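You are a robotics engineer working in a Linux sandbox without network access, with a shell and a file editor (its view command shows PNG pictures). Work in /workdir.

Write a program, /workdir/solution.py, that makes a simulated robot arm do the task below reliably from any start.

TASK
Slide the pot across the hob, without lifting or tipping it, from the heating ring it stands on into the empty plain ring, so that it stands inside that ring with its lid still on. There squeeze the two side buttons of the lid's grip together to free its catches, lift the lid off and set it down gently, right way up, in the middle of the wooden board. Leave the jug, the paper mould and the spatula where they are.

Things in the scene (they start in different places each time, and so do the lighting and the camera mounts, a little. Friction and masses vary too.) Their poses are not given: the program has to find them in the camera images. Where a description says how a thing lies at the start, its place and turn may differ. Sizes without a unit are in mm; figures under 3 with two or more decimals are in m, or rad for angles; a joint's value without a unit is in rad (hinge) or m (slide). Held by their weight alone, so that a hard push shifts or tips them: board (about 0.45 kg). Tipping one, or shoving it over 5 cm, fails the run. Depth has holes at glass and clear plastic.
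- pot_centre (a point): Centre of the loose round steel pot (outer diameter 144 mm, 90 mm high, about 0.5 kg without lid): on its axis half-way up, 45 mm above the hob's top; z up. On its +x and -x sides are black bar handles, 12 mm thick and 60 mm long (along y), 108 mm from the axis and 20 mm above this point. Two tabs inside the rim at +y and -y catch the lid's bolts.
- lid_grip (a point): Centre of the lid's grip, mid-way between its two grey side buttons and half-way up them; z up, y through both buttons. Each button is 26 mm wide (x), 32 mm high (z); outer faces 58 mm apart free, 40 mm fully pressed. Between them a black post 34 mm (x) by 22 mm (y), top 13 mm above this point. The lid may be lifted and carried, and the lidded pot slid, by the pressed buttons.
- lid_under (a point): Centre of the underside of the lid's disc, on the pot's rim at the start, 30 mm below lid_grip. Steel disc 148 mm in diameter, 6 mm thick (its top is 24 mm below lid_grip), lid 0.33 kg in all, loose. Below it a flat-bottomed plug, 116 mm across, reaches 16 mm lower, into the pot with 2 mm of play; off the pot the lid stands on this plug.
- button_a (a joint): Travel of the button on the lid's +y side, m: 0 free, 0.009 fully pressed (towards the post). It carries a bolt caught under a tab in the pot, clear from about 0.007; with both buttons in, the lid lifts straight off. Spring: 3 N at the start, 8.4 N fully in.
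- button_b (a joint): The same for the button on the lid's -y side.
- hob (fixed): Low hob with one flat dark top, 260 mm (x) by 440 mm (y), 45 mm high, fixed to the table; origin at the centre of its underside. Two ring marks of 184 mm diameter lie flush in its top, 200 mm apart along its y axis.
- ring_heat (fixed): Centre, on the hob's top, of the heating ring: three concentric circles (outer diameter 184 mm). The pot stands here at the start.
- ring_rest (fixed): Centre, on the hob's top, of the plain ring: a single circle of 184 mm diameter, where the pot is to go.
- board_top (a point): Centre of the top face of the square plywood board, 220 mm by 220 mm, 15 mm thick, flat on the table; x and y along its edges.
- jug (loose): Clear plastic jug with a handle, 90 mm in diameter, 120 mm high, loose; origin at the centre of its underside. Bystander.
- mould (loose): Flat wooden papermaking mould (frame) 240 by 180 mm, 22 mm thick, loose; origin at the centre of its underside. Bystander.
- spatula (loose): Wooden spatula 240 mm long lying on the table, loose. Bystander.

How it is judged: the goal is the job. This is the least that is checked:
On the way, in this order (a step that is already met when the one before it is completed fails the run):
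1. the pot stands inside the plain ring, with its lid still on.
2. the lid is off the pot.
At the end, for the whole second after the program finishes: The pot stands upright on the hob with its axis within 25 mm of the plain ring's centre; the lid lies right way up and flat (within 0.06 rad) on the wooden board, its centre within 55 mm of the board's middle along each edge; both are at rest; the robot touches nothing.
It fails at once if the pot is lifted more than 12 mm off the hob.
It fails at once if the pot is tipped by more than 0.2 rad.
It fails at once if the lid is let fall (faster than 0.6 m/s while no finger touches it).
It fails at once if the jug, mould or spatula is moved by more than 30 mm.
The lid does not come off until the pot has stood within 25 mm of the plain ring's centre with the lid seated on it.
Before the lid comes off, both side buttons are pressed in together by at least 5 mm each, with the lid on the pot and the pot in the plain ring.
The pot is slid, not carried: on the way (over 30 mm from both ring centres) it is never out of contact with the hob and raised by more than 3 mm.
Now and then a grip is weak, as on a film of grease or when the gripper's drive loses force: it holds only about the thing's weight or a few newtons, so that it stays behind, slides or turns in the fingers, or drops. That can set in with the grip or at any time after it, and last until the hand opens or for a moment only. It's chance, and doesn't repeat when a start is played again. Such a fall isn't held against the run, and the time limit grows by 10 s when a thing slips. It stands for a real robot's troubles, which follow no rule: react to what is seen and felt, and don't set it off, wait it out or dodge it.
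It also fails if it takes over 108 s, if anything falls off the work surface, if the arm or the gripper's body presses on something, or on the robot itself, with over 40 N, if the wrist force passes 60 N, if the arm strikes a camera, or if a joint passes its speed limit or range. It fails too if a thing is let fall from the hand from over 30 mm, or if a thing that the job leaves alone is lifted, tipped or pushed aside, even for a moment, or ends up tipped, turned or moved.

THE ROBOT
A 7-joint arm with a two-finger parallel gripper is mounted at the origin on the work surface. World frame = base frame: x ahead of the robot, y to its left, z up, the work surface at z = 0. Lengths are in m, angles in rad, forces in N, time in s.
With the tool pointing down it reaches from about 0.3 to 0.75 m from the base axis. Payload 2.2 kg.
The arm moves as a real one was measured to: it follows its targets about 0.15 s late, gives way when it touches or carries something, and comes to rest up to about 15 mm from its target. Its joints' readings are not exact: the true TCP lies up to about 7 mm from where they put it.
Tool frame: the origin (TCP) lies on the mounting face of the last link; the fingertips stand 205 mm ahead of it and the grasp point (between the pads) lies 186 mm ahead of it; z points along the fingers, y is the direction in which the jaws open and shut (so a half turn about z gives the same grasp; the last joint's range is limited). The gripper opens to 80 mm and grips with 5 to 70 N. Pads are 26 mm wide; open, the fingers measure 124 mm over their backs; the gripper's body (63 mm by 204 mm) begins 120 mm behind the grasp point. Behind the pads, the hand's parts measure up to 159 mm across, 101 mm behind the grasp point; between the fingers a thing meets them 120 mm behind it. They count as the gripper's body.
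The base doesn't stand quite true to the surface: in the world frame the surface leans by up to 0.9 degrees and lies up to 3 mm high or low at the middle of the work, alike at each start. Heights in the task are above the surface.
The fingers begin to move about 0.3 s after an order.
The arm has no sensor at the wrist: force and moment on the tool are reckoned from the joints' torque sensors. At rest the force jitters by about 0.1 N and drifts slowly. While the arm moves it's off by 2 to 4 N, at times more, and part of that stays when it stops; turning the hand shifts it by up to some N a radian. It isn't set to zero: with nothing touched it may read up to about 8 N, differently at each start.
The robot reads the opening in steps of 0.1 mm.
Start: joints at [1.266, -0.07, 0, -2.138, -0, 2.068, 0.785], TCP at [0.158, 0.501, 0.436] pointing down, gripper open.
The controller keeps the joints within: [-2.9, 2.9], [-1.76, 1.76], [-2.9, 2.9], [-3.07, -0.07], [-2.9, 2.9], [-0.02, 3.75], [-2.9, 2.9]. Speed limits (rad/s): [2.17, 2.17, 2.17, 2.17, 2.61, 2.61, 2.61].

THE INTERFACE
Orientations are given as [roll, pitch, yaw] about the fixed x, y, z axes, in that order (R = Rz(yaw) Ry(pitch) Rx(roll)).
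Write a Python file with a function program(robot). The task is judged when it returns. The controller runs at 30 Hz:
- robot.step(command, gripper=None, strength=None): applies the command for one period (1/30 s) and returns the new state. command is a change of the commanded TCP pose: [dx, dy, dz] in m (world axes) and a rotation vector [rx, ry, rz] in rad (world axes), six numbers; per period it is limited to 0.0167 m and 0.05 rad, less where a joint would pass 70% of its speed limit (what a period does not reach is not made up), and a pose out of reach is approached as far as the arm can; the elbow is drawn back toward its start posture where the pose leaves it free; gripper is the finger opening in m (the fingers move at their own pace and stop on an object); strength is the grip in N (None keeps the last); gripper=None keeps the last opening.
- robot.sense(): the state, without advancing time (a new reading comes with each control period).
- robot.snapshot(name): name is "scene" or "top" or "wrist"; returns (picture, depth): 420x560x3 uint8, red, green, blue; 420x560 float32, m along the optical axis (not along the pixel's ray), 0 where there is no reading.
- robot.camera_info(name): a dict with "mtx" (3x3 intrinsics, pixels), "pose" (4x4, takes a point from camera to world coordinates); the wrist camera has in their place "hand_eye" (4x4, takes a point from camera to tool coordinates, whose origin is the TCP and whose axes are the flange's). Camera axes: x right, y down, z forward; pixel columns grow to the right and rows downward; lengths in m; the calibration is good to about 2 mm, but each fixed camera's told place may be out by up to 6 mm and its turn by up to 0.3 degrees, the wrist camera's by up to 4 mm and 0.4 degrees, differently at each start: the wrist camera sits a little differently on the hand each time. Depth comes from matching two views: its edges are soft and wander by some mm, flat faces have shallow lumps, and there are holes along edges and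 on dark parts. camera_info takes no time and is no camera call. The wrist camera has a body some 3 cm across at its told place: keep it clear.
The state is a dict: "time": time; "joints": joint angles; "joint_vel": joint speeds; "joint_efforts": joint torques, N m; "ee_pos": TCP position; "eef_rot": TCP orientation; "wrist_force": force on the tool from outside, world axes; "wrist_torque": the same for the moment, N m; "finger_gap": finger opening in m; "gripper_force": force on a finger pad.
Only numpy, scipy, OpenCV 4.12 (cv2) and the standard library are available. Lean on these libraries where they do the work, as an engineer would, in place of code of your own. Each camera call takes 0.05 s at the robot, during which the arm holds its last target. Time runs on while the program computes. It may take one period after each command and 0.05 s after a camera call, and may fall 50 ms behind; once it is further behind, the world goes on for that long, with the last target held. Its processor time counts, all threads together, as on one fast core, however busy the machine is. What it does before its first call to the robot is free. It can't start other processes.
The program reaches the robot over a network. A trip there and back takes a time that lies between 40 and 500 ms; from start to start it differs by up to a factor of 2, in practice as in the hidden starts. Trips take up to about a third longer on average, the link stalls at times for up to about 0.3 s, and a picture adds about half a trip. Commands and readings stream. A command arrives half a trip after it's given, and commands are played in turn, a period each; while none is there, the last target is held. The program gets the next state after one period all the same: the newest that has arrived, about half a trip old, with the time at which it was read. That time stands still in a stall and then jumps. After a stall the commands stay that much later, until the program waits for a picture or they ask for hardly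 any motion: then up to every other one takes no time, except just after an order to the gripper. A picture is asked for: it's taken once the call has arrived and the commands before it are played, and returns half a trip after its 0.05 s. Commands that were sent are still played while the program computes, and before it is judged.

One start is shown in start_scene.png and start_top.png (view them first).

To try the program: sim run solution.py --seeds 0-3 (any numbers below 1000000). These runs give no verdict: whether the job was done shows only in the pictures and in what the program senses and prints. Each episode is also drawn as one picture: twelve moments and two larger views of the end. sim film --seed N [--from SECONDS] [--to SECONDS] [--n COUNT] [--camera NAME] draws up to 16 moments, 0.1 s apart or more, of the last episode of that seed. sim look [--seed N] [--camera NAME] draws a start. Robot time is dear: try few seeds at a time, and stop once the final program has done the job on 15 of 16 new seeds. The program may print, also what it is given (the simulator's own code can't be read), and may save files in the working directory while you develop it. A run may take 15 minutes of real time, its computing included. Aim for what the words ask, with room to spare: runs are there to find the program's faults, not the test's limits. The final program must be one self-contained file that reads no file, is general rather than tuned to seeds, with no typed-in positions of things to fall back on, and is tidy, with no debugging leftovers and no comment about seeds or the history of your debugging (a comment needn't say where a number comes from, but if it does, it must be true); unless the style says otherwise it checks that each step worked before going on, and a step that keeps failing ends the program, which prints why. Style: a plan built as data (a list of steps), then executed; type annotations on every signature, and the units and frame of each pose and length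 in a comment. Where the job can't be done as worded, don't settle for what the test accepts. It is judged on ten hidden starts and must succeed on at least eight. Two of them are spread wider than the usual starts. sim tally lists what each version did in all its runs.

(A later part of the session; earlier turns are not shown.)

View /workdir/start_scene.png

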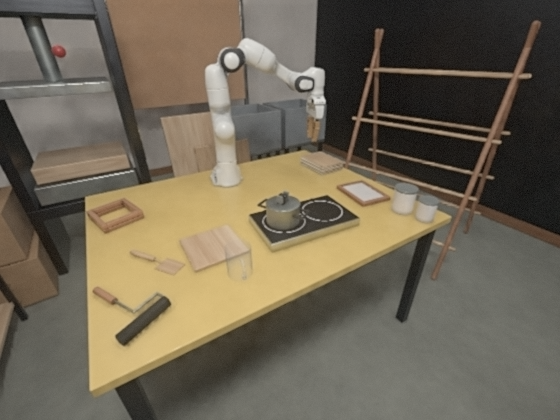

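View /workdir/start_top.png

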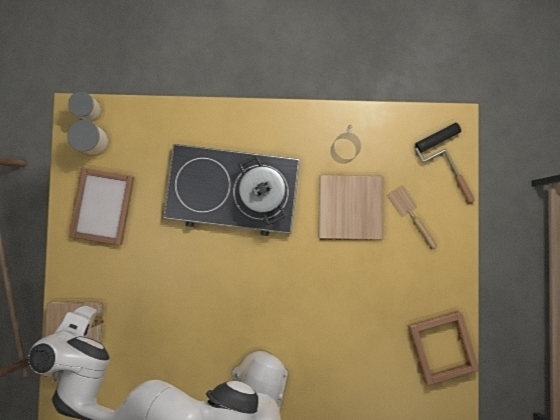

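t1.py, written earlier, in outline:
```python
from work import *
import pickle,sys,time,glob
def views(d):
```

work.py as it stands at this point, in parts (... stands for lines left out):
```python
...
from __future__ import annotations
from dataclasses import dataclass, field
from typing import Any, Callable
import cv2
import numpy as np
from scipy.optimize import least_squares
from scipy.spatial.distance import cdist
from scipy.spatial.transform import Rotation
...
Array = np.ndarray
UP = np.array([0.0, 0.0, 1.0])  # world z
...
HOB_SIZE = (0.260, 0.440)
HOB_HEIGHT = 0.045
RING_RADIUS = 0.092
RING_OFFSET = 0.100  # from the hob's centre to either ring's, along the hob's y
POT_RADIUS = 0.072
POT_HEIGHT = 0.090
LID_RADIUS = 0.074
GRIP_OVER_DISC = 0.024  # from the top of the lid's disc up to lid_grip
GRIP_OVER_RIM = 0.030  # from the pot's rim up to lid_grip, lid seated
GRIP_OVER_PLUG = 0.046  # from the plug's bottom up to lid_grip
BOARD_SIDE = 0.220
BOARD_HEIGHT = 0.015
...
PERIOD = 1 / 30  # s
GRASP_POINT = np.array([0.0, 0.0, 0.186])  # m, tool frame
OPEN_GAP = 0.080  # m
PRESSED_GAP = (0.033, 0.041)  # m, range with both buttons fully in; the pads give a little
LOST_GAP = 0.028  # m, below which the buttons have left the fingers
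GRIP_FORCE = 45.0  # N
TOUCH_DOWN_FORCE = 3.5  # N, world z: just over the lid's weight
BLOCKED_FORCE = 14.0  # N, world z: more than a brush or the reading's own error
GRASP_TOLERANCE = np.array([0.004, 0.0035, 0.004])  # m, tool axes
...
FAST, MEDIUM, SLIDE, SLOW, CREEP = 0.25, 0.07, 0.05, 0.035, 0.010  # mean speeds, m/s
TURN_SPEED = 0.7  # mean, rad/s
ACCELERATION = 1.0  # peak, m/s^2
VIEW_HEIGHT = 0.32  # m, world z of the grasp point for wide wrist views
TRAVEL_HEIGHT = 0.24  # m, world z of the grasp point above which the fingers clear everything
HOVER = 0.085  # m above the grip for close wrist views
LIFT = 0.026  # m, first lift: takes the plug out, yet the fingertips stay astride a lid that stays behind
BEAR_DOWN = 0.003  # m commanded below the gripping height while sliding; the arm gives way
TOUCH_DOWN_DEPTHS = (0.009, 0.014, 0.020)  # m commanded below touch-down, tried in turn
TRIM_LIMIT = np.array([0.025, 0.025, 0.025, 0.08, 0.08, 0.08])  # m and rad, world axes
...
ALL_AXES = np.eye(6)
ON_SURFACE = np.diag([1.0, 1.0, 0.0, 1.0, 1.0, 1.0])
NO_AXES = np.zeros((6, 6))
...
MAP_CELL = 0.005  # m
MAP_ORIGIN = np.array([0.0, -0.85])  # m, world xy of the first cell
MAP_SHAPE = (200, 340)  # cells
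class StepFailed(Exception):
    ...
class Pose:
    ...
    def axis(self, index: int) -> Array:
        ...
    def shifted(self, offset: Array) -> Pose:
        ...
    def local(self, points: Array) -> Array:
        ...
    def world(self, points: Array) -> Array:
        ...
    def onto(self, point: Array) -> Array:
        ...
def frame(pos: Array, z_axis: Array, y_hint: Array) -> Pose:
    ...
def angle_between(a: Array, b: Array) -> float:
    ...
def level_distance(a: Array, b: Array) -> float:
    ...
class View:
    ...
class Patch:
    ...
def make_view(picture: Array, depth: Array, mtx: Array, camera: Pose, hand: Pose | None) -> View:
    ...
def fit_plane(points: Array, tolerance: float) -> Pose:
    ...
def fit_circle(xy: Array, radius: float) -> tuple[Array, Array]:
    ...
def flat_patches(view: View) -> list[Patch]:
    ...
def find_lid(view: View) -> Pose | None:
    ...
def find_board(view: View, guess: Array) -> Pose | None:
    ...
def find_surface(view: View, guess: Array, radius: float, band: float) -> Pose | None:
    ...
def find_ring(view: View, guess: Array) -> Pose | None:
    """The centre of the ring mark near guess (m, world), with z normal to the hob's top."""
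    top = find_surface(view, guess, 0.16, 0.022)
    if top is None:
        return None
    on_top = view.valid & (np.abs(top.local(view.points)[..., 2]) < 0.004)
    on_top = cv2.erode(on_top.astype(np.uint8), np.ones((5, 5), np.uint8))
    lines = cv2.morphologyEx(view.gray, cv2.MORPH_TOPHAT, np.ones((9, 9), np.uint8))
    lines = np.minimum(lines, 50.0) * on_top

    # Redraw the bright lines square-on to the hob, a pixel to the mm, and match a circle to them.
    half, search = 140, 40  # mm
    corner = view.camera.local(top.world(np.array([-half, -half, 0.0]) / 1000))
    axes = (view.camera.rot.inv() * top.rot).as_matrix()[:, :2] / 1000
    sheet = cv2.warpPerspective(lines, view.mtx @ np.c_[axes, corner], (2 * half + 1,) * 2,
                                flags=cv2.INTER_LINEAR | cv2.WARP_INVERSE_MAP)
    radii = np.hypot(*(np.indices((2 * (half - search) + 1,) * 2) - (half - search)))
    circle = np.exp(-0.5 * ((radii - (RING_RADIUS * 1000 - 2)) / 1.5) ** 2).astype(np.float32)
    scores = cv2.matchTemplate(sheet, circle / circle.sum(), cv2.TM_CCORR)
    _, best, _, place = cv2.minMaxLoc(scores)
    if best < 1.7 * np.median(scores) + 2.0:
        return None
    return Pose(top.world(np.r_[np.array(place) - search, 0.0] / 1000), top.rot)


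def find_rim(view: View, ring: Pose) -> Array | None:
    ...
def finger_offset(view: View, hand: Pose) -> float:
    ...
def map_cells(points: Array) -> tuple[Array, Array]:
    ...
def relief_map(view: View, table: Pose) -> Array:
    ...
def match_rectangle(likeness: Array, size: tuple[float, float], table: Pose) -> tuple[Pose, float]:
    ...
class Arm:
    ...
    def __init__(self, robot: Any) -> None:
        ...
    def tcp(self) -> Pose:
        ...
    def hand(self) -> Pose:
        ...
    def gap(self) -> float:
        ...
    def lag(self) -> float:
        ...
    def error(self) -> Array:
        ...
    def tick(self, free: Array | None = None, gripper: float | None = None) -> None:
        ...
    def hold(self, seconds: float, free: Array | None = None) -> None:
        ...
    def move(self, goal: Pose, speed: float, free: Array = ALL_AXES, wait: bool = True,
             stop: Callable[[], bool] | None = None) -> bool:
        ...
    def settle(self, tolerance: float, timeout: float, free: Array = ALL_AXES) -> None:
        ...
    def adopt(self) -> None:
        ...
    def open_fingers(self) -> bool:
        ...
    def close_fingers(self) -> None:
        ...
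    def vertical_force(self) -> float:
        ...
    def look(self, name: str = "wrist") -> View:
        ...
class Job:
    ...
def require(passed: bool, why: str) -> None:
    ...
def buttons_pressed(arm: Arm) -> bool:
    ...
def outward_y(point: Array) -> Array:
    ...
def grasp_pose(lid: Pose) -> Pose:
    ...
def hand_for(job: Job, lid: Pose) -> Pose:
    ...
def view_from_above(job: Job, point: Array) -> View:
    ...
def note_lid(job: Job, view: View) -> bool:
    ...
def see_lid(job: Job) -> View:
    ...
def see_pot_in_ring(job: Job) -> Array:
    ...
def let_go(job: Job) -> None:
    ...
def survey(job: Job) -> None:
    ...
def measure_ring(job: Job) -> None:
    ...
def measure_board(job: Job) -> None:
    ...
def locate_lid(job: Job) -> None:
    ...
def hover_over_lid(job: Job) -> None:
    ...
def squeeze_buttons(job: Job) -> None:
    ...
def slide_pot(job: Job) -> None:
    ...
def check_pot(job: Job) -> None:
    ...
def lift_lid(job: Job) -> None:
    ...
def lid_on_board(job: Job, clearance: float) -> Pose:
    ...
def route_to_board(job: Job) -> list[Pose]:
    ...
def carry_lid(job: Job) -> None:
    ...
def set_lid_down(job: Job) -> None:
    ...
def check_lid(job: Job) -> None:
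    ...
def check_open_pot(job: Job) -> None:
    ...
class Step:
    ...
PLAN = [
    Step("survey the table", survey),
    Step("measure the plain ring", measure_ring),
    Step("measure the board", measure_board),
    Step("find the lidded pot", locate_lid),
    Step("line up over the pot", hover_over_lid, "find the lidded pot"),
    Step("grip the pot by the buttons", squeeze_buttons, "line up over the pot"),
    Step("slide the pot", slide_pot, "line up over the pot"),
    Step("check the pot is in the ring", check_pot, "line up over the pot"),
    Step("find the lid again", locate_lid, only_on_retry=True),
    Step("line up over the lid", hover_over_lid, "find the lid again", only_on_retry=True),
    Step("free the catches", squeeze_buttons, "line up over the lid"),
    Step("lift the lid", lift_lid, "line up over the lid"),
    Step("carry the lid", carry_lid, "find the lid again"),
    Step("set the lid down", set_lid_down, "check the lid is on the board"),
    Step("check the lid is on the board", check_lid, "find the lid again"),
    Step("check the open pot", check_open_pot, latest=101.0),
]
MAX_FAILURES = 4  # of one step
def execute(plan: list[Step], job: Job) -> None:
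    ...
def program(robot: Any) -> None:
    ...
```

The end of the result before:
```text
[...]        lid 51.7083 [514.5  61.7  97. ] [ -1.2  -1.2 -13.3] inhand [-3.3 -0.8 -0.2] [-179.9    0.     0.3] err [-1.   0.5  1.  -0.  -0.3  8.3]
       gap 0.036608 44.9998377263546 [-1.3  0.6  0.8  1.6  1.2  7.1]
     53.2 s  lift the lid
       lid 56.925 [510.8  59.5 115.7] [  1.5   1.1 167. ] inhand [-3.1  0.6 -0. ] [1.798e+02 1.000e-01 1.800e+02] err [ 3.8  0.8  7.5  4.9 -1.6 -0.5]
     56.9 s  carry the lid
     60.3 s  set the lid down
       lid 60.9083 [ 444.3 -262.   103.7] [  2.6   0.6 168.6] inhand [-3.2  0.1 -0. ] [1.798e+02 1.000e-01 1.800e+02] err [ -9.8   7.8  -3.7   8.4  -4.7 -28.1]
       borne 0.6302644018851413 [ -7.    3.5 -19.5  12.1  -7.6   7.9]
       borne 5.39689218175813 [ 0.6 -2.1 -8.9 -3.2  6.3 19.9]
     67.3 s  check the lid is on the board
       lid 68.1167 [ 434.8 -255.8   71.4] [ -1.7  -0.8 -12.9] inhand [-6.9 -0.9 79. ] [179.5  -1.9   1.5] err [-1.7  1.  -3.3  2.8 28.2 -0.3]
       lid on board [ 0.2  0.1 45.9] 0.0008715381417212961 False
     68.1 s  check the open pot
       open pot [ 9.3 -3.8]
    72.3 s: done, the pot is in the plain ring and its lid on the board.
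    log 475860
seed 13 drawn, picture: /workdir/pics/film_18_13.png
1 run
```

```bash
cd /workdir; cat > t4.py <<'E'
from t1 import *
import work,re
src=open('work.py').read()
src=src.replace("    if best < 1.7","    print('    ring',round(best,1),round(float(np.median(scores)),1),end='')\n    if best < 1.7")
ns={'__name__':'work'};exec(src,ns)
for fn in sorted(glob.glob('data/r*.pkl')):
  d=pickle.load(open(fn,'rb'));i=0
  for n,s,v,hand in views(d):
    if n=='top':
        table=fit_plane(v.points[v.valid&(abs(v.points[...,2])<.03)],.007);rel=relief_map(v,table)
        hob,s1=match_rectangle((rel>.03)&(rel<.2),HOB_SIZE,table)
        L=(rel>.008)&(rel<.028);b,s2=match_rectangle(L,(.22,.22),table)
        r,c=map_cells(b.pos);L[max(r-30,0):r+30,max(c-30,0):c+30]=0;b2,s3=match_rectangle(L,(.22,.22),table)
        print('\n',fn,'hob %.2f board %.2f next %.2f'%(s1,s2,s3),b2.pos.round(2),end='')
        rings=[hob.world(np.array([0,k*.1,.045])) for k in (1,-1)];g=min(rings,key=lambda p:cv2.blur(rel,(13,13))[map_cells(p)])
    elif i==1:
        R=ns['find_ring'](v,g);print(' off',((R.pos-g)*1e3).round(0),end='')
    elif i==5: ns['find_ring'](v,g)
    elif i>5: break
    i+=1
E
OMP_NUM_THREADS=1 python3 t4.py; echo; grep -v '# DBG' work.py
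```

```text

 data/r438352.pkl hob 0.96 board 0.94 next 0.72 [ 0.56  0.63 -0.01]    ring 36.6 8.2 off [6. 0. 8.]    ring 18.5 3.1
 data/r441568.pkl hob 0.96 board 0.91 next 0.63 [ 0.56  0.58 -0.01]    ring 27.5 6.7 off [  9. -15.   9.]    ring 9.7 1.9
 data/r442626.pkl hob 0.96 board 0.96 next 0.72 [ 0.48  0.57 -0.01]    ring 28.4 8.0 off [ 7. -4.  5.]    ring 19.3 3.2
 data/r448537.pkl hob 0.96 board 0.92 next 0.67 [ 0.45  0.5  -0.  ]    ring 30.0 7.6 off [ 12. -11.   3.]    ring 11.8 3.7
 data/r451514.pkl hob 0.95 board 0.92 next 0.71 [ 0.44  0.5  -0.01]    ring 30.7 7.3 off [  5. -11.   5.]    ring 21.7 4.6
 data/r451937.pkl hob 0.96 board 0.97 next 0.71 [ 0.51  0.55 -0.  ]    ring 29.0 6.8 off [ -2. -11.   6.]    ring 21.7 4.8
 data/r453001.pkl hob 0.97 board 0.95 next 0.71 [ 0.5   0.55 -0.01]    ring 28.3 7.2 off [ -7. -10.   1.]    ring 17.7 4.4
 data/r459058.pkl hob 0.96 board 0.95 next 0.71 [ 0.55  0.52 -0.01]    ring 28.9 8.4 off [-1. -8.  4.]    ring 14.1 5.0
 data/r461150.pkl hob 0.96 board 0.95 next 0.69 [ 0.53  0.62 -0.01]    ring 33.3 6.7 off [ 10. -12.   8.]    ring 13.3 2.8
 data/r466032.pkl hob 0.95 board 0.93 next 0.68 [ 0.49  0.56 -0.01]    ring 32.0 8.4 off [ 1. -1.  5.]    ring 10.3 3.8
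 data/r473517.pkl hob 0.95 board 0.92 next 0.69 [ 0.48  0.64 -0.01]    ring 26.6 8.3 off [ 6. -5.  6.]    ring 20.6 5.8
 data/r475860.pkl hob 0.96 board 0.92 next 0.76 [0.52 0.56 0.  ]    ring 29.9 7.1 off [  2. -13.  -2.]    ring 10.4 4.2
 data/r478382.pkl hob 0.94 board 0.96 next 0.76 [ 0.55  0.57 -0.01]    ring 30.5 9.3 off [-1. -3.  3.]    ring 11.0 2.1
 data/r478683.pkl hob 0.97 board 0.95 next 0.69 [ 0.53  0.5  -0.01]    ring 28.4 8.1 off [-1.  0. 10.]    ring 18.0 3.6
"""Slide the lidded pot into the plain ring, unlatch its lid and set the lid on the board.

Lengths are in m, angles in rad, forces in N and times in s. Poses are in the world (base)
frame unless a comment names another. A hand pose is that of the grasp point between the pads,
with the tool's axes.
"""
from __future__ import annotations

from dataclasses import dataclass, field
from typing import Any, Callable

import cv2
import numpy as np
from scipy.optimize import least_squares
from scipy.spatial.distance import cdist
from scipy.spatial.transform import Rotation

cv2.setNumThreads(1)

Array = np.ndarray
UP = np.array([0.0, 0.0, 1.0])  # world z

# Things: sizes in m, each along the thing's own axes.
HOB_SIZE = (0.260, 0.440)
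HOB_HEIGHT = 0.045
RING_RADIUS = 0.092
RING_OFFSET = 0.100  # from the hob's centre to either ring's, along the hob's y
POT_RADIUS = 0.072
POT_HEIGHT = 0.090
LID_RADIUS = 0.074
GRIP_OVER_DISC = 0.024  # from the top of the lid's disc up to lid_grip
GRIP_OVER_RIM = 0.030  # from the pot's rim up to lid_grip, lid seated
GRIP_OVER_PLUG = 0.046  # from the plug's bottom up to lid_grip
BOARD_SIDE = 0.220
BOARD_HEIGHT = 0.015

# Robot.
PERIOD = 1 / 30  # s
GRASP_POINT = np.array([0.0, 0.0, 0.186])  # m, tool frame
OPEN_GAP = 0.080  # m
PRESSED_GAP = (0.033, 0.041)  # m, range with both buttons fully in; the pads give a little
LOST_GAP = 0.028  # m, below which the buttons have left the fingers
GRIP_FORCE = 45.0  # N
TOUCH_DOWN_FORCE = 3.5  # N, world z: just over the lid's weight
BLOCKED_FORCE = 14.0  # N, world z: more than a brush or the reading's own error
GRASP_TOLERANCE = np.array([0.004, 0.0035, 0.004])  # m, tool axes

# Motion.
FAST, MEDIUM, SLIDE, SLOW, CREEP = 0.25, 0.07, 0.05, 0.035, 0.010  # mean speeds, m/s
TURN_SPEED = 0.7  # mean, rad/s
ACCELERATION = 1.0  # peak, m/s^2
VIEW_HEIGHT = 0.32  # m, world z of the grasp point for wide wrist views
TRAVEL_HEIGHT = 0.24  # m, world z of the grasp point above which the fingers clear everything
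HOVER = 0.085  # m above the grip for close wrist views
LIFT = 0.026  # m, first lift: takes the plug out, yet the fingertips stay astride a lid that stays behind
BEAR_DOWN = 0.003  # m commanded below the gripping height while sliding; the arm gives way
TOUCH_DOWN_DEPTHS = (0.009, 0.014, 0.020)  # m commanded below touch-down, tried in turn
TRIM_LIMIT = np.array([0.025, 0.025, 0.025, 0.08, 0.08, 0.08])  # m and rad, world axes
# Directions (x, y, z, rx, ry, rz, world) in which the pose error is trimmed away.
ALL_AXES = np.eye(6)
ON_SURFACE = np.diag([1.0, 1.0, 0.0, 1.0, 1.0, 1.0])
NO_AXES = np.zeros((6, 6))

# Overhead relief map: world x down the rows, world y along the columns.
MAP_CELL = 0.005  # m
MAP_ORIGIN = np.array([0.0, -0.85])  # m, world xy of the first cell
MAP_SHAPE = (200, 340)  # cells


class StepFailed(Exception):
    """A step's check did not pass; the message says why."""


@dataclass(frozen=True)
class Pose:
    pos: Array  # m, world
    rot: Rotation  # own axes to world axes

    def axis(self, index: int) -> Array:
        return self.rot.as_matrix()[:, index]

    def shifted(self, offset: Array) -> Pose:
        """The pose moved by offset (m, world)."""
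        return Pose(self.pos + offset, self.rot)

    def local(self, points: Array) -> Array:
        """World points (m) in this pose's frame."""
        return np.einsum("...i,ij->...j", points - self.pos, self.rot.as_matrix())

    def world(self, points: Array) -> Array:
        """Points (m) of this pose's frame in the world."""
        return np.einsum("...j,ij->...i", points, self.rot.as_matrix()) + self.pos

    def onto(self, point: Array) -> Array:
        """A point (m, world) moved vertically into this pose's xy plane."""
        return point - UP * self.local(point)[2] / self.axis(2)[2]


def frame(pos: Array, z_axis: Array, y_hint: Array) -> Pose:
    """The pose at pos (m, world) with the given z axis and its y axis nearest to y_hint."""
    x_axis = np.cross(y_hint, z_axis)
    x_axis /= np.linalg.norm(x_axis)
    return Pose(pos, Rotation.from_matrix(np.c_[x_axis, np.cross(z_axis, x_axis), z_axis]))


def angle_between(a: Array, b: Array) -> float:
    """Angle (rad) between two unit vectors."""
    return float(np.arccos(np.clip(a @ b, -1.0, 1.0)))


def level_distance(a: Array, b: Array) -> float:
    """Horizontal distance (m) between two world points."""
    return float(np.linalg.norm((a - b)[:2]))


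# ---------------------------------------------------------------- perception

@dataclass(frozen=True)
class View:
    gray: Array  # picture, float32
    depth: Array  # m along the optical axis, specks filled, 0 where there is no reading
    points: Array  # m, world, one per pixel
    valid: Array  # pixels with a reading that is not of the robot's fingers
    camera: Pose
    mtx: Array  # intrinsics, pixels


@dataclass(frozen=True)
class Patch:
    plane: Pose  # origin at the patch's centroid, z its upward normal
    xy: Array  # m, the patch's points in the plane's frame, float32


def make_view(picture: Array, depth: Array, mtx: Array, camera: Pose, hand: Pose | None) -> View:
    """A picture as world points; hand is given for the wrist camera, to leave out the fingers."""
    depth = cv2.medianBlur(depth.astype(np.float32), 3)
    rows, cols = np.indices(depth.shape, dtype=np.float32)
    points = camera.world(np.dstack([(cols - mtx[0, 2]) / mtx[0, 0] * depth,
                                     (rows - mtx[1, 2]) / mtx[1, 1] * depth, depth]))
    valid = depth > 0
    if hand is not None:
        x, y, z = np.moveaxis(hand.local(points), -1, 0)
        valid &= (z > 0.022) | ((z > -0.025) & ((np.abs(x) > 0.016) | (np.abs(y) < 0.034)))
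    gray = cv2.cvtColor(picture, cv2.COLOR_RGB2GRAY).astype(np.float32)
    return View(gray, depth, points, valid, camera, mtx)


def fit_plane(points: Array, tolerance: float) -> Pose:
    """The plane through most of the points (m, world), refitted to those within tolerance (m)."""
    points = points[::max(1, len(points) // 4000)]
    near = points
    for _ in range(4):
        centre = near.mean(axis=0)
        normal = np.linalg.eigh(np.cov(near.T))[1][:, 0]
        off = np.abs((points - centre) @ normal)
        near = points[off <= max(tolerance, np.median(off))]
    return frame(centre, normal * np.sign(normal[2]), np.array([0.0, 1.0, 0.0]))


def fit_circle(xy: Array, radius: float) -> tuple[Array, Array]:
    """Centre of the circle of known radius through most of the points, and their misfits; all in m."""
    xy = xy[::max(1, len(xy) // 200)]
    starts = xy.mean(axis=0) + np.mgrid[-0.07:0.07:36j, -0.07:0.07:36j].reshape(2, -1).T
    start = starts[np.minimum(np.abs(cdist(starts, xy) - radius), 0.006).sum(axis=1).argmin()]
    fit = least_squares(lambda centre: np.linalg.norm(xy - centre, axis=1) - radius, start,
                        loss="cauchy", f_scale=0.003)
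    return fit.x, np.abs(fit.fun)


def flat_patches(view: View) -> list[Patch]:
    """The flat faces in a wrist view that are within 60 degrees of level, largest first."""
    smooth = cv2.GaussianBlur(view.depth, (0, 0), 1.2)
    bend = np.abs(smooth - cv2.GaussianBlur(view.depth, (0, 0), 3.0))  # m
    flat = (view.valid & (bend < 0.0003 + 0.003 * view.depth ** 2)).astype(np.uint8)
    flat = cv2.morphologyEx(flat, cv2.MORPH_OPEN, np.ones((5, 5), np.uint8))
    _, labels, stats, _ = cv2.connectedComponentsWithStats(flat, connectivity=4)
    patches = []
    for label in 1 + np.argsort(-stats[1:, cv2.CC_STAT_AREA])[:12]:
        if stats[label, cv2.CC_STAT_AREA] < 1200:
            break
        core = labels == label
        plane = fit_plane(view.points[core], 0.0015)
        if plane.axis(2)[2] > 0.5:
            grown = cv2.dilate(core.astype(np.uint8), np.ones((17, 17), np.uint8)) > 0
            local = plane.local(view.points[grown & view.valid])
            patches.append(Patch(plane, local[np.abs(local[:, 2]) < 0.003, :2].astype(np.float32)))
    return patches


def find_lid(view: View) -> Pose | None:
    """The pose of lid_grip (y through the buttons), if the lid is in view right way up."""
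    for patch in flat_patches(view):
        outline = cv2.convexHull(patch.xy)[:, 0].astype(float)  # the fingers may hide part of the rim
        if not 0.7 * LID_RADIUS < np.ptp(outline, axis=0).max() / 2 < 1.2 * LID_RADIUS:
            continue
        centre, misfit = fit_circle(outline, LID_RADIUS)
        if np.median(misfit) > 0.0045:
            continue
        middle = patch.plane.world(np.r_[centre, 0.0])
        points = view.points[view.valid]
        x, y, z = Pose(middle, patch.plane.rot).local(points).T  # m, from the top of the disc
        radii = np.hypot(x, y)
        face = points[(np.abs(z) < 0.004) & (radii > 0.045) & (radii < LID_RADIUS - 0.006)]
        grip_top = np.c_[x, y][(np.abs(z - GRIP_OVER_DISC - 0.013) < 0.007) & (radii < 0.038)]
        if len(face) < 500 or len(grip_top) < 60:
            continue
        disc = fit_plane(face, 0.001)
        cells = np.unique(np.round(grip_top / 0.0015), axis=0)
        through = patch.plane.rot.apply(np.r_[np.linalg.eigh(np.cov(cells.T))[1][:, 1], 0.0])
        return frame(disc.onto(middle) + GRIP_OVER_DISC * disc.axis(2), disc.axis(2), through)
    return None


def find_board(view: View, guess: Array) -> Pose | None:
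    """The pose of board_top, if a square face of its size is seen near guess (m, world)."""
    for patch in flat_patches(view):
        centre, sides, turn = cv2.minAreaRect(cv2.convexHull(patch.xy) * 1000)  # mm, degrees
        pos = patch.plane.world(np.r_[centre, 0.0] / 1000)
        if np.abs(np.array(sides) / 1000 - BOARD_SIDE).max() < 0.012 and level_distance(pos, guess) < 0.08:
            return Pose(pos, patch.plane.rot * Rotation.from_euler("z", turn, degrees=True))
    return None


def find_surface(view: View, guess: Array, radius: float, band: float) -> Pose | None:
    """The level face seen within radius (m) of guess (m, world) and band (m) of its height."""
    x, y, z = np.moveaxis(view.points - guess, -1, 0)
    around = view.valid & (np.abs(z) < band) & (np.hypot(x, y) < radius)
    if around.sum() < 1500:
        return None
    plane = fit_plane(view.points[around], 0.0015)
    return Pose(plane.onto(guess), plane.rot)


def find_ring(view: View, guess: Array) -> Pose | None:
    """The centre of the ring mark near guess (m, world), with z normal to the hob's top."""
    top = find_surface(view, guess, 0.16, 0.022)
    if top is None:
        return None
    on_top = view.valid & (np.abs(top.local(view.points)[..., 2]) < 0.004)
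    on_top = cv2.erode(on_top.astype(np.uint8), np.ones((5, 5), np.uint8))
    lines = cv2.morphologyEx(view.gray, cv2.MORPH_TOPHAT, np.ones((9, 9), np.uint8))
    lines = np.minimum(lines, 50.0) * on_top

    # Redraw the bright lines square-on to the hob, a pixel to the mm, and match a circle to them.
    half, search = 140, 40  # mm
    corner = view.camera.local(top.world(np.array([-half, -half, 0.0]) / 1000))
    axes = (view.camera.rot.inv() * top.rot).as_matrix()[:, :2] / 1000
    sheet = cv2.warpPerspective(lines, view.mtx @ np.c_[axes, corner], (2 * half + 1,) * 2,
                                flags=cv2.INTER_LINEAR | cv2.WARP_INVERSE_MAP)
    radii = np.hypot(*(np.indices((2 * (half - search) + 1,) * 2) - (half - search)))
    circle = np.exp(-0.5 * ((radii - (RING_RADIUS * 1000 - 2)) / 1.5) ** 2).astype(np.float32)
    scores = cv2.matchTemplate(sheet, circle / circle.sum(), cv2.TM_CCORR)
    _, best, _, place = cv2.minMaxLoc(scores)
    if best < 1.7 * np.median(scores) + 2.0:
        return None
    return Pose(top.world(np.r_[np.array(place) - search, 0.0] / 1000), top.rot)


def find_rim(view: View, ring: Pose) -> Array | None:
    """The axis (m, xy in the ring's frame) of the open pot standing near the ring."""
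    local = ring.local(view.points[view.valid])
    rim = local[(np.abs(local[:, 2] - POT_HEIGHT) < 0.008) & (np.hypot(local[:, 0], local[:, 1]) < 0.13), :2]
    if len(rim) < 200:
        return None
    return fit_circle(rim, POT_RADIUS)[0]


def finger_offset(view: View, hand: Pose) -> float:
    """How far (m, along tool y) the open fingers' middle appears off the tool's axis."""
    local = hand.local(view.points[view.depth > 0])
    side = local[(np.abs(local[:, 0]) < 0.007) & (np.abs(local[:, 2] + 0.03) < 0.025), 1]
    faces = [side[np.abs(side - sign * OPEN_GAP / 2) < 0.008] for sign in (1, -1)]
    if min(map(len, faces)) < 50:
        return 0.0
    return float(np.median(faces[0]) + np.median(faces[1])) / 2


def map_cells(points: Array) -> tuple[Array, Array]:
    """Relief map rows and columns of world points (m), clamped to the map's border."""
    cells = np.round((points[..., :2] - MAP_ORIGIN) / MAP_CELL).astype(int)
    cells = np.clip(cells, 0, np.array(MAP_SHAPE) - 1)
    return cells[..., 0], cells[..., 1]


def relief_map(view: View, table: Pose) -> Array:
    """Mean height (m) above the table in each map cell, from the overhead view."""
    points = view.points[view.valid]
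    total, count = np.zeros(MAP_SHAPE, np.float32), np.zeros(MAP_SHAPE, np.float32)
    np.add.at(total, map_cells(points), np.maximum(table.local(points)[:, 2], -0.01))
    np.add.at(count, map_cells(points), 1.0)
    return cv2.blur(total, (3, 3)) / np.maximum(cv2.blur(count, (3, 3)), 1e-3)
< truncated lines 307-468 >
...e = field(init=False)  # lid_grip, as last seen
    lid_in_hand: Pose = field(init=False)  # lid_grip in the hand's frame, as last seen


def require(passed: bool, why: str) -> None:
    if not passed:
        raise StepFailed(why)


def buttons_pressed(arm: Arm) -> bool:
    """Whether the fingers hold both buttons far enough in for the bolts to be clear."""
    return PRESSED_GAP[0] < arm.gap() < PRESSED_GAP[1]


def outward_y(point: Array) -> Array:
    """The tool's y axis (world) that leaves the last joint mid-range with the hand down over point."""
    return np.cross(point, UP) / np.linalg.norm(point[:2])


def grasp_pose(lid: Pose) -> Pose:
    """The hand pose that puts the pads on the lid's buttons."""
    through = lid.axis(1) * np.sign(lid.axis(1) @ outward_y(lid.pos))
    return frame(lid.world(UP * 0.001), -lid.axis(2), through)


def hand_for(job: Job, lid: Pose) -> Pose:
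    """The hand pose that brings the held lid to the given pose."""
    rot = lid.rot * job.lid_in_hand.rot.inv()
    return Pose(lid.pos - rot.apply(job.lid_in_hand.pos), rot)


def view_from_above(job: Job, point: Array) -> View:
    """Rise clear of everything, then look down on point (m, world) from the viewing height."""
    arm = job.arm
    if arm.target.pos[2] < TRAVEL_HEIGHT - 0.01:
        arm.move(Pose(np.r_[arm.target.pos[:2], TRAVEL_HEIGHT], arm.target.rot), FAST, wait=False)
    distance = np.linalg.norm(point[:2])
    spot = np.r_[point[:2] / distance * np.clip(distance - 0.02, 0.33, 0.68), VIEW_HEIGHT]
    arm.move(frame(spot, -UP, outward_y(spot)), FAST, wait=False)
    arm.hold(0.45)
    return arm.look()


def note_lid(job: Job, view: View) -> bool:
    """Update the lid's pose from a wrist view just taken; False if it does not show the lid."""
    lid, hand = find_lid(view), job.arm.hand()
    if lid is not None:
        if buttons_pressed(job.arm):  # the pads hide the buttons, but also square them to the hand
            lid = frame(lid.pos, lid.axis(2), hand.axis(1))
        job.lid, job.lid_in_hand = lid, Pose(hand.local(lid.pos), hand.rot.inv() * lid.rot)
    return lid is not None


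def see_lid(job: Job) -> View:
    """Measure the lid from where the hand is."""
    view = job.arm.look()
    require(note_lid(job, view), "the wrist camera does not show the lid right way up")
    return view


def see_pot_in_ring(job: Job) -> Array:
    """Measure lid and plain ring in one view; returns lid_grip's place (m, ring frame)."""
    ring = find_ring(see_lid(job), job.ring.pos)
    if ring is not None and level_distance(ring.pos, job.ring.pos) < 0.015:
        job.ring = ring
    return job.ring.local(job.lid.pos)


def let_go(job: Job) -> None:
    """Open the fingers and back straight off the lid's grip."""
    arm = job.arm
    require(arm.open_fingers(), "the fingers do not open")
    arm.move(arm.target.shifted(-HOVER * arm.target.axis(2)), MEDIUM, wait=False)
    arm.hold(0.3)


def survey(job: Job) -> None:
    """Find the hob, the pot, the empty ring and the board roughly, from overhead."""
    view = job.arm.look("top")
    table = fit_plane(view.points[view.valid & (np.abs(view.points[..., 2]) < 0.03)], 0.007)
    relief = relief_map(view, table)  # m
    hob, score = match_rectangle((relief > 0.03) & (relief < 0.2), HOB_SIZE, table)
    require(score > 0.6, "the overhead camera does not show the hob")
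    board, score = match_rectangle((relief > 0.008) & (relief < 0.028), (BOARD_SIDE, BOARD_SIDE), table)
    require(score > 0.5, "the overhead camera does not show the board")
    rings = [hob.world(np.array([0.0, side * RING_OFFSET, HOB_HEIGHT])) for side in (1, -1)]
    heights = cv2.blur(relief, (13, 13))
    empty, taken = sorted(rings, key=lambda centre: heights[map_cells(centre)])
    require(heights[map_cells(taken)] > heights[map_cells(empty)] + POT_HEIGHT / 2, "no pot stands on the hob")
    job.ring = Pose(empty, hob.rot)
    job.lid = Pose(taken + UP * (POT_HEIGHT + GRIP_OVER_RIM), hob.rot)
    job.board = board.shifted(UP * BOARD_HEIGHT)


def measure_ring(job: Job) -> None:
    """Centre the wrist camera on the fingers and measure the plain ring while it is empty."""
    view = view_from_above(job, job.ring.pos)
    ring = find_ring(view, job.ring.pos)
    require(ring is not None, "the wrist camera does not show the plain ring")
    shift = np.array([0.0, -finger_offset(view, job.arm.hand()), 0.0])  # m, tool frame
    job.arm.camera_shift += shift
    job.ring = ring.shifted(job.arm.hand().rot.apply(shift))


def measure_board(job: Job) -> None:
    board = find_board(view_from_above(job, job.board.pos), job.board.pos)
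    require(board is not None, "the wrist camera does not show the board")
    job.board = board


def locate_lid(job: Job) -> None:
    """Look for the lid where it was last, then along its way from the ring to the board."""
    for point in (job.lid.pos, (job.ring.pos + job.board.pos) / 2, job.board.pos, job.ring.pos):
        lid = find_lid(view_from_above(job, point))
        if lid is not None:
            job.lid = lid
            return
    raise StepFailed("the lid is nowhere to be seen right way up")


def hover_over_lid(job: Job) -> None:
    """Line the open hand up above the lid's grip and measure it closely."""
    grasp = grasp_pose(job.lid)
    job.arm.move(grasp.shifted(-HOVER * grasp.axis(2)), FAST)
    job.arm.settle(0.003, 1.0)
    see_lid(job)


def squeeze_buttons(job: Job) -> None:
    """Come down astride the grip and press both buttons in."""
    arm = job.arm
    grasp = grasp_pose(job.lid)
    unloaded = arm.state["wrist_force"][2]  # N, world z
    arm.move(grasp.shifted(-0.045 * grasp.axis(2)), MEDIUM, wait=False)
    try:
        clear = arm.move(grasp, SLOW, stop=lambda: arm.state["wrist_force"][2] - unloaded > BLOCKED_FORCE)
        require(clear, "the fingers met something on the way down")
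        arm.settle(0.002, 1.0)
        for _ in range(3):
            see_lid(job)
            miss = np.abs(arm.hand().local(grasp_pose(job.lid).pos))  # m, tool axes
            if (miss < GRASP_TOLERANCE).all():
                break
            arm.move(grasp_pose(job.lid), SLOW)
            arm.settle(0.0015, 1.5)
        require((miss < 2 * GRASP_TOLERANCE).all(), "the fingers do not line up with the buttons")
        arm.close_fingers()
        require(buttons_pressed(arm), f"the buttons are not pressed in: gap {arm.gap() * 1000:.1f} mm")
    except StepFailed:
        let_go(job)
        raise


def slide_pot(job: Job) -> None:
    """Slide the pot by the lid's buttons into the plain ring, bearing down lightly, and let go."""
    arm = job.arm
    arm.adopt()
    arm.move(arm.target.shifted(-UP * BEAR_DOWN), SLOW, ON_SURFACE, wait=False)
    try:
        for _ in range(3):
            shift = job.ring.pos - job.ring.onto(job.lid.pos)
            held = arm.move(arm.target.shifted(shift), SLIDE, ON_SURFACE, stop=lambda: not buttons_pressed(arm))
            if not held:
                arm.hold(arm.lag())
            job.lid = Pose(arm.hand().world(job.lid_in_hand.pos), job.lid.rot)
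            require(held, "the grip gave way while sliding")
            if np.hypot(*see_pot_in_ring(job)[:2]) < 0.006:
                break
            require(abs(job.lid_in_hand.pos[0]) < 0.012, "the buttons slip in the fingers")
    finally:
        let_go(job)


def check_pot(job: Job) -> None:
    """The pot is to stand in the plain ring with its lid seated."""
    x, y, z = see_pot_in_ring(job)  # m, ring frame
    require(np.hypot(x, y) < 0.010, f"the pot is {np.hypot(x, y) * 1000:.0f} mm off the ring's centre")
    require(abs(z - POT_HEIGHT - GRIP_OVER_RIM) < 0.005, "the lid is not seated on the pot")


def lift_lid(job: Job) -> None:
    """Lift the lid just clear of what it lies on; if the grip is not sound, put it back and let go."""
    arm = job.arm
    arm.adopt()
    start, gripped = arm.target, job.lid_in_hand.pos
    # Creep: should the grip slacken while the bolts pass the tabs, they take the pot along.
    seen = (arm.move(start.shifted(UP * LIFT), CREEP, stop=lambda: not buttons_pressed(arm))
            and note_lid(job, arm.look()))
    sunk = float(np.clip(job.lid_in_hand.pos[2] - gripped[2], 0.0, LIFT))  # m, along the fingers
    gap = arm.gap()  # m
    if seen and sunk < 0.004 and buttons_pressed(arm):
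        return
    if gap > LOST_GAP:
        arm.move(start.shifted(UP * sunk), SLOW)
    let_go(job)
    raise StepFailed(f"the grip is not sound: gap {gap * 1000:.1f} mm, lid {sunk * 1000:.0f} mm lower in the fingers")


def lid_on_board(job: Job, clearance: float) -> Pose:
    """The lid's pose flat over the board's middle, its plug clearance (m) above it, not turned."""
    return frame(job.board.world(UP * (GRIP_OVER_PLUG + clearance)), job.board.axis(2), job.lid.axis(1))


def route_to_board(job: Job) -> list[Pose]:
    """Hand poses that take the lifted lid over everything in the way to just above the board's middle."""
    here, low = job.arm.target, hand_for(job, lid_on_board(job, 0.028))
    if level_distance(job.lid.pos, job.board.pos) < BOARD_SIDE / 2 - 0.03:
        return [low]
    route = []
    aside = job.ring.onto(job.lid.pos) - job.ring.pos  # m, world
    if POT_RADIUS + LID_RADIUS / 2 < np.linalg.norm(aside) < 0.2:  # first out from under the pot's handles
        here = here.shifted(0.03 * aside / np.linalg.norm(aside))
        route.append(here)
    height = max(here.pos[2], job.ring.pos[2] + POT_HEIGHT + GRIP_OVER_PLUG + 0.04)  # m, world z
    return route + [Pose(np.r_[pose.pos[:2], height], pose.rot) for pose in (here, low)] + [low]


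def carry_lid(job: Job) -> None:
    """Carry the lid to the board; if it slips out, open the hand and rise at once, clear of its grip."""
    arm = job.arm
    route = route_to_board(job)
    for waypoint in route:
        if not arm.move(waypoint, FAST, wait=waypoint is route[-1], stop=lambda: arm.gap() < LOST_GAP):
            job.lid = Pose(arm.hand().pos, job.lid.rot)
            arm.tick(gripper=OPEN_GAP)
            arm.move(arm.target.shifted(UP * HOVER), FAST)
            raise StepFailed("the lid slipped out of the fingers")


def set_lid_down(job: Job) -> None:
    """Lower the lid until the board takes its weight, and let go."""
    arm = job.arm
    view = arm.look()
    note_lid(job, view)
    try:
        require(arm.gap() > LOST_GAP and np.linalg.norm(job.lid_in_hand.pos) < 0.04,
                "the lid slipped out of the fingers")
        job.board = find_surface(view, job.board.pos, BOARD_SIDE / 2, 0.008) or job.board
        hanging = arm.vertical_force()  # N, world z
        arm.adopt()
        approach = [(0.008, SLOW, ALL_AXES)] + [(-depth, CREEP, NO_AXES) for depth in TOUCH_DOWN_DEPTHS]
        for clearance, speed, free in approach:
            held = arm.move(hand_for(job, lid_on_board(job, clearance)), speed, free, wait=clearance < 0,
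                            stop=lambda: arm.gap() < LOST_GAP)
            require(held, "the lid slipped out of the fingers")
            if clearance < 0 and arm.vertical_force() - hanging > TOUCH_DOWN_FORCE:
                return
        raise StepFailed("the board was not felt taking the lid's weight")
    finally:
        let_go(job)


def check_lid(job: Job) -> None:
    """The lid is to lie flat in the middle of the board."""
    view = see_lid(job)
    job.board = (find_board(view, job.board.pos) or find_surface(view, job.board.pos, BOARD_SIDE / 2, 0.008)
                 or job.board)
    x, y, z = job.board.local(job.lid.pos)  # m, board frame
    tilt = angle_between(job.lid.axis(2), job.board.axis(2))  # rad
    require(np.hypot(x, y) < 0.025, f"the lid is {np.hypot(x, y) * 1000:.0f} mm off the board's middle")
    require(tilt < 0.04 and abs(z - GRIP_OVER_PLUG) < 0.006, "the lid does not lie flat on the board")


def check_open_pot(job: Job) -> None:
    """The open pot is to stand inside the plain ring still."""
    view = view_from_above(job, job.ring.pos)
    centre = find_rim(view, find_ring(view, job.ring.pos) or job.ring)
    require(centre is not None, "the wrist camera does not show the pot's rim")
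    require(np.hypot(*centre) < RING_RADIUS - POT_RADIUS, "the pot has left the plain ring")


# ---------------------------------------------------------------- plan

@dataclass(frozen=True)
class Step:
    name: str
    action: Callable[[Job], None]  # raises StepFailed if its check does not pass
    resume_at: str | None = None  # the step to go on from after a failure; by default this one
    only_on_retry: bool = False  # passed over unless a failure leads here
    latest: float = np.inf  # s; the program ends rather than begin the step after this time


PLAN = [
    Step("survey the table", survey),
    Step("measure the plain ring", measure_ring),
    Step("measure the board", measure_board),
    Step("find the lidded pot", locate_lid),
    Step("line up over the pot", hover_over_lid, "find the lidded pot"),
    Step("grip the pot by the buttons", squeeze_buttons, "line up over the pot"),
    Step("slide the pot", slide_pot, "line up over the pot"),
    Step("check the pot is in the ring", check_pot, "line up over the pot"),
    Step("find the lid again", locate_lid, only_on_retry=True),
    Step("line up over the lid", hover_over_lid, "find the lid again", only_on_retry=True),
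    Step("free the catches", squeeze_buttons, "line up over the lid"),
    Step("lift the lid", lift_lid, "line up over the lid"),
    Step("carry the lid", carry_lid, "find the lid again"),
    Step("set the lid down", set_lid_down, "check the lid is on the board"),
    Step("check the lid is on the board", check_lid, "find the lid again"),
    Step("check the open pot", check_open_pot, latest=101.0),
]
MAX_FAILURES = 4  # of one step


def execute(plan: list[Step], job: Job) -> None:
    names = [step.name for step in plan]
    failures = dict.fromkeys(names, 0)
    index, retrying = 0, False
    while index < len(plan):
        step = plan[index]
        if job.arm.state["time"] > step.latest:
            print(f"Stopping: no time is left to {step.name}.")
            return
        if retrying or not step.only_on_retry:
            try:
                step.action(job)
            except StepFailed as failure:
                failures[step.name] += 1
                print(f"{job.arm.state['time']:.1f} s: '{step.name}' failed: {failure}")
                if failures[step.name] == MAX_FAILURES:
                    print(f"Giving up: '{step.name}' failed {MAX_FAILURES} times.")
                    return
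                index, retrying = names.index(step.resume_at or step.name), True
                continue
            retrying = retrying and step.only_on_retry
        index += 1
    print(f"{job.arm.state['time']:.1f} s: done, the pot is in the plain ring and its lid on the board.")


def program(robot: Any) -> None:
    execute(PLAN, Job(Arm(robot)))
```

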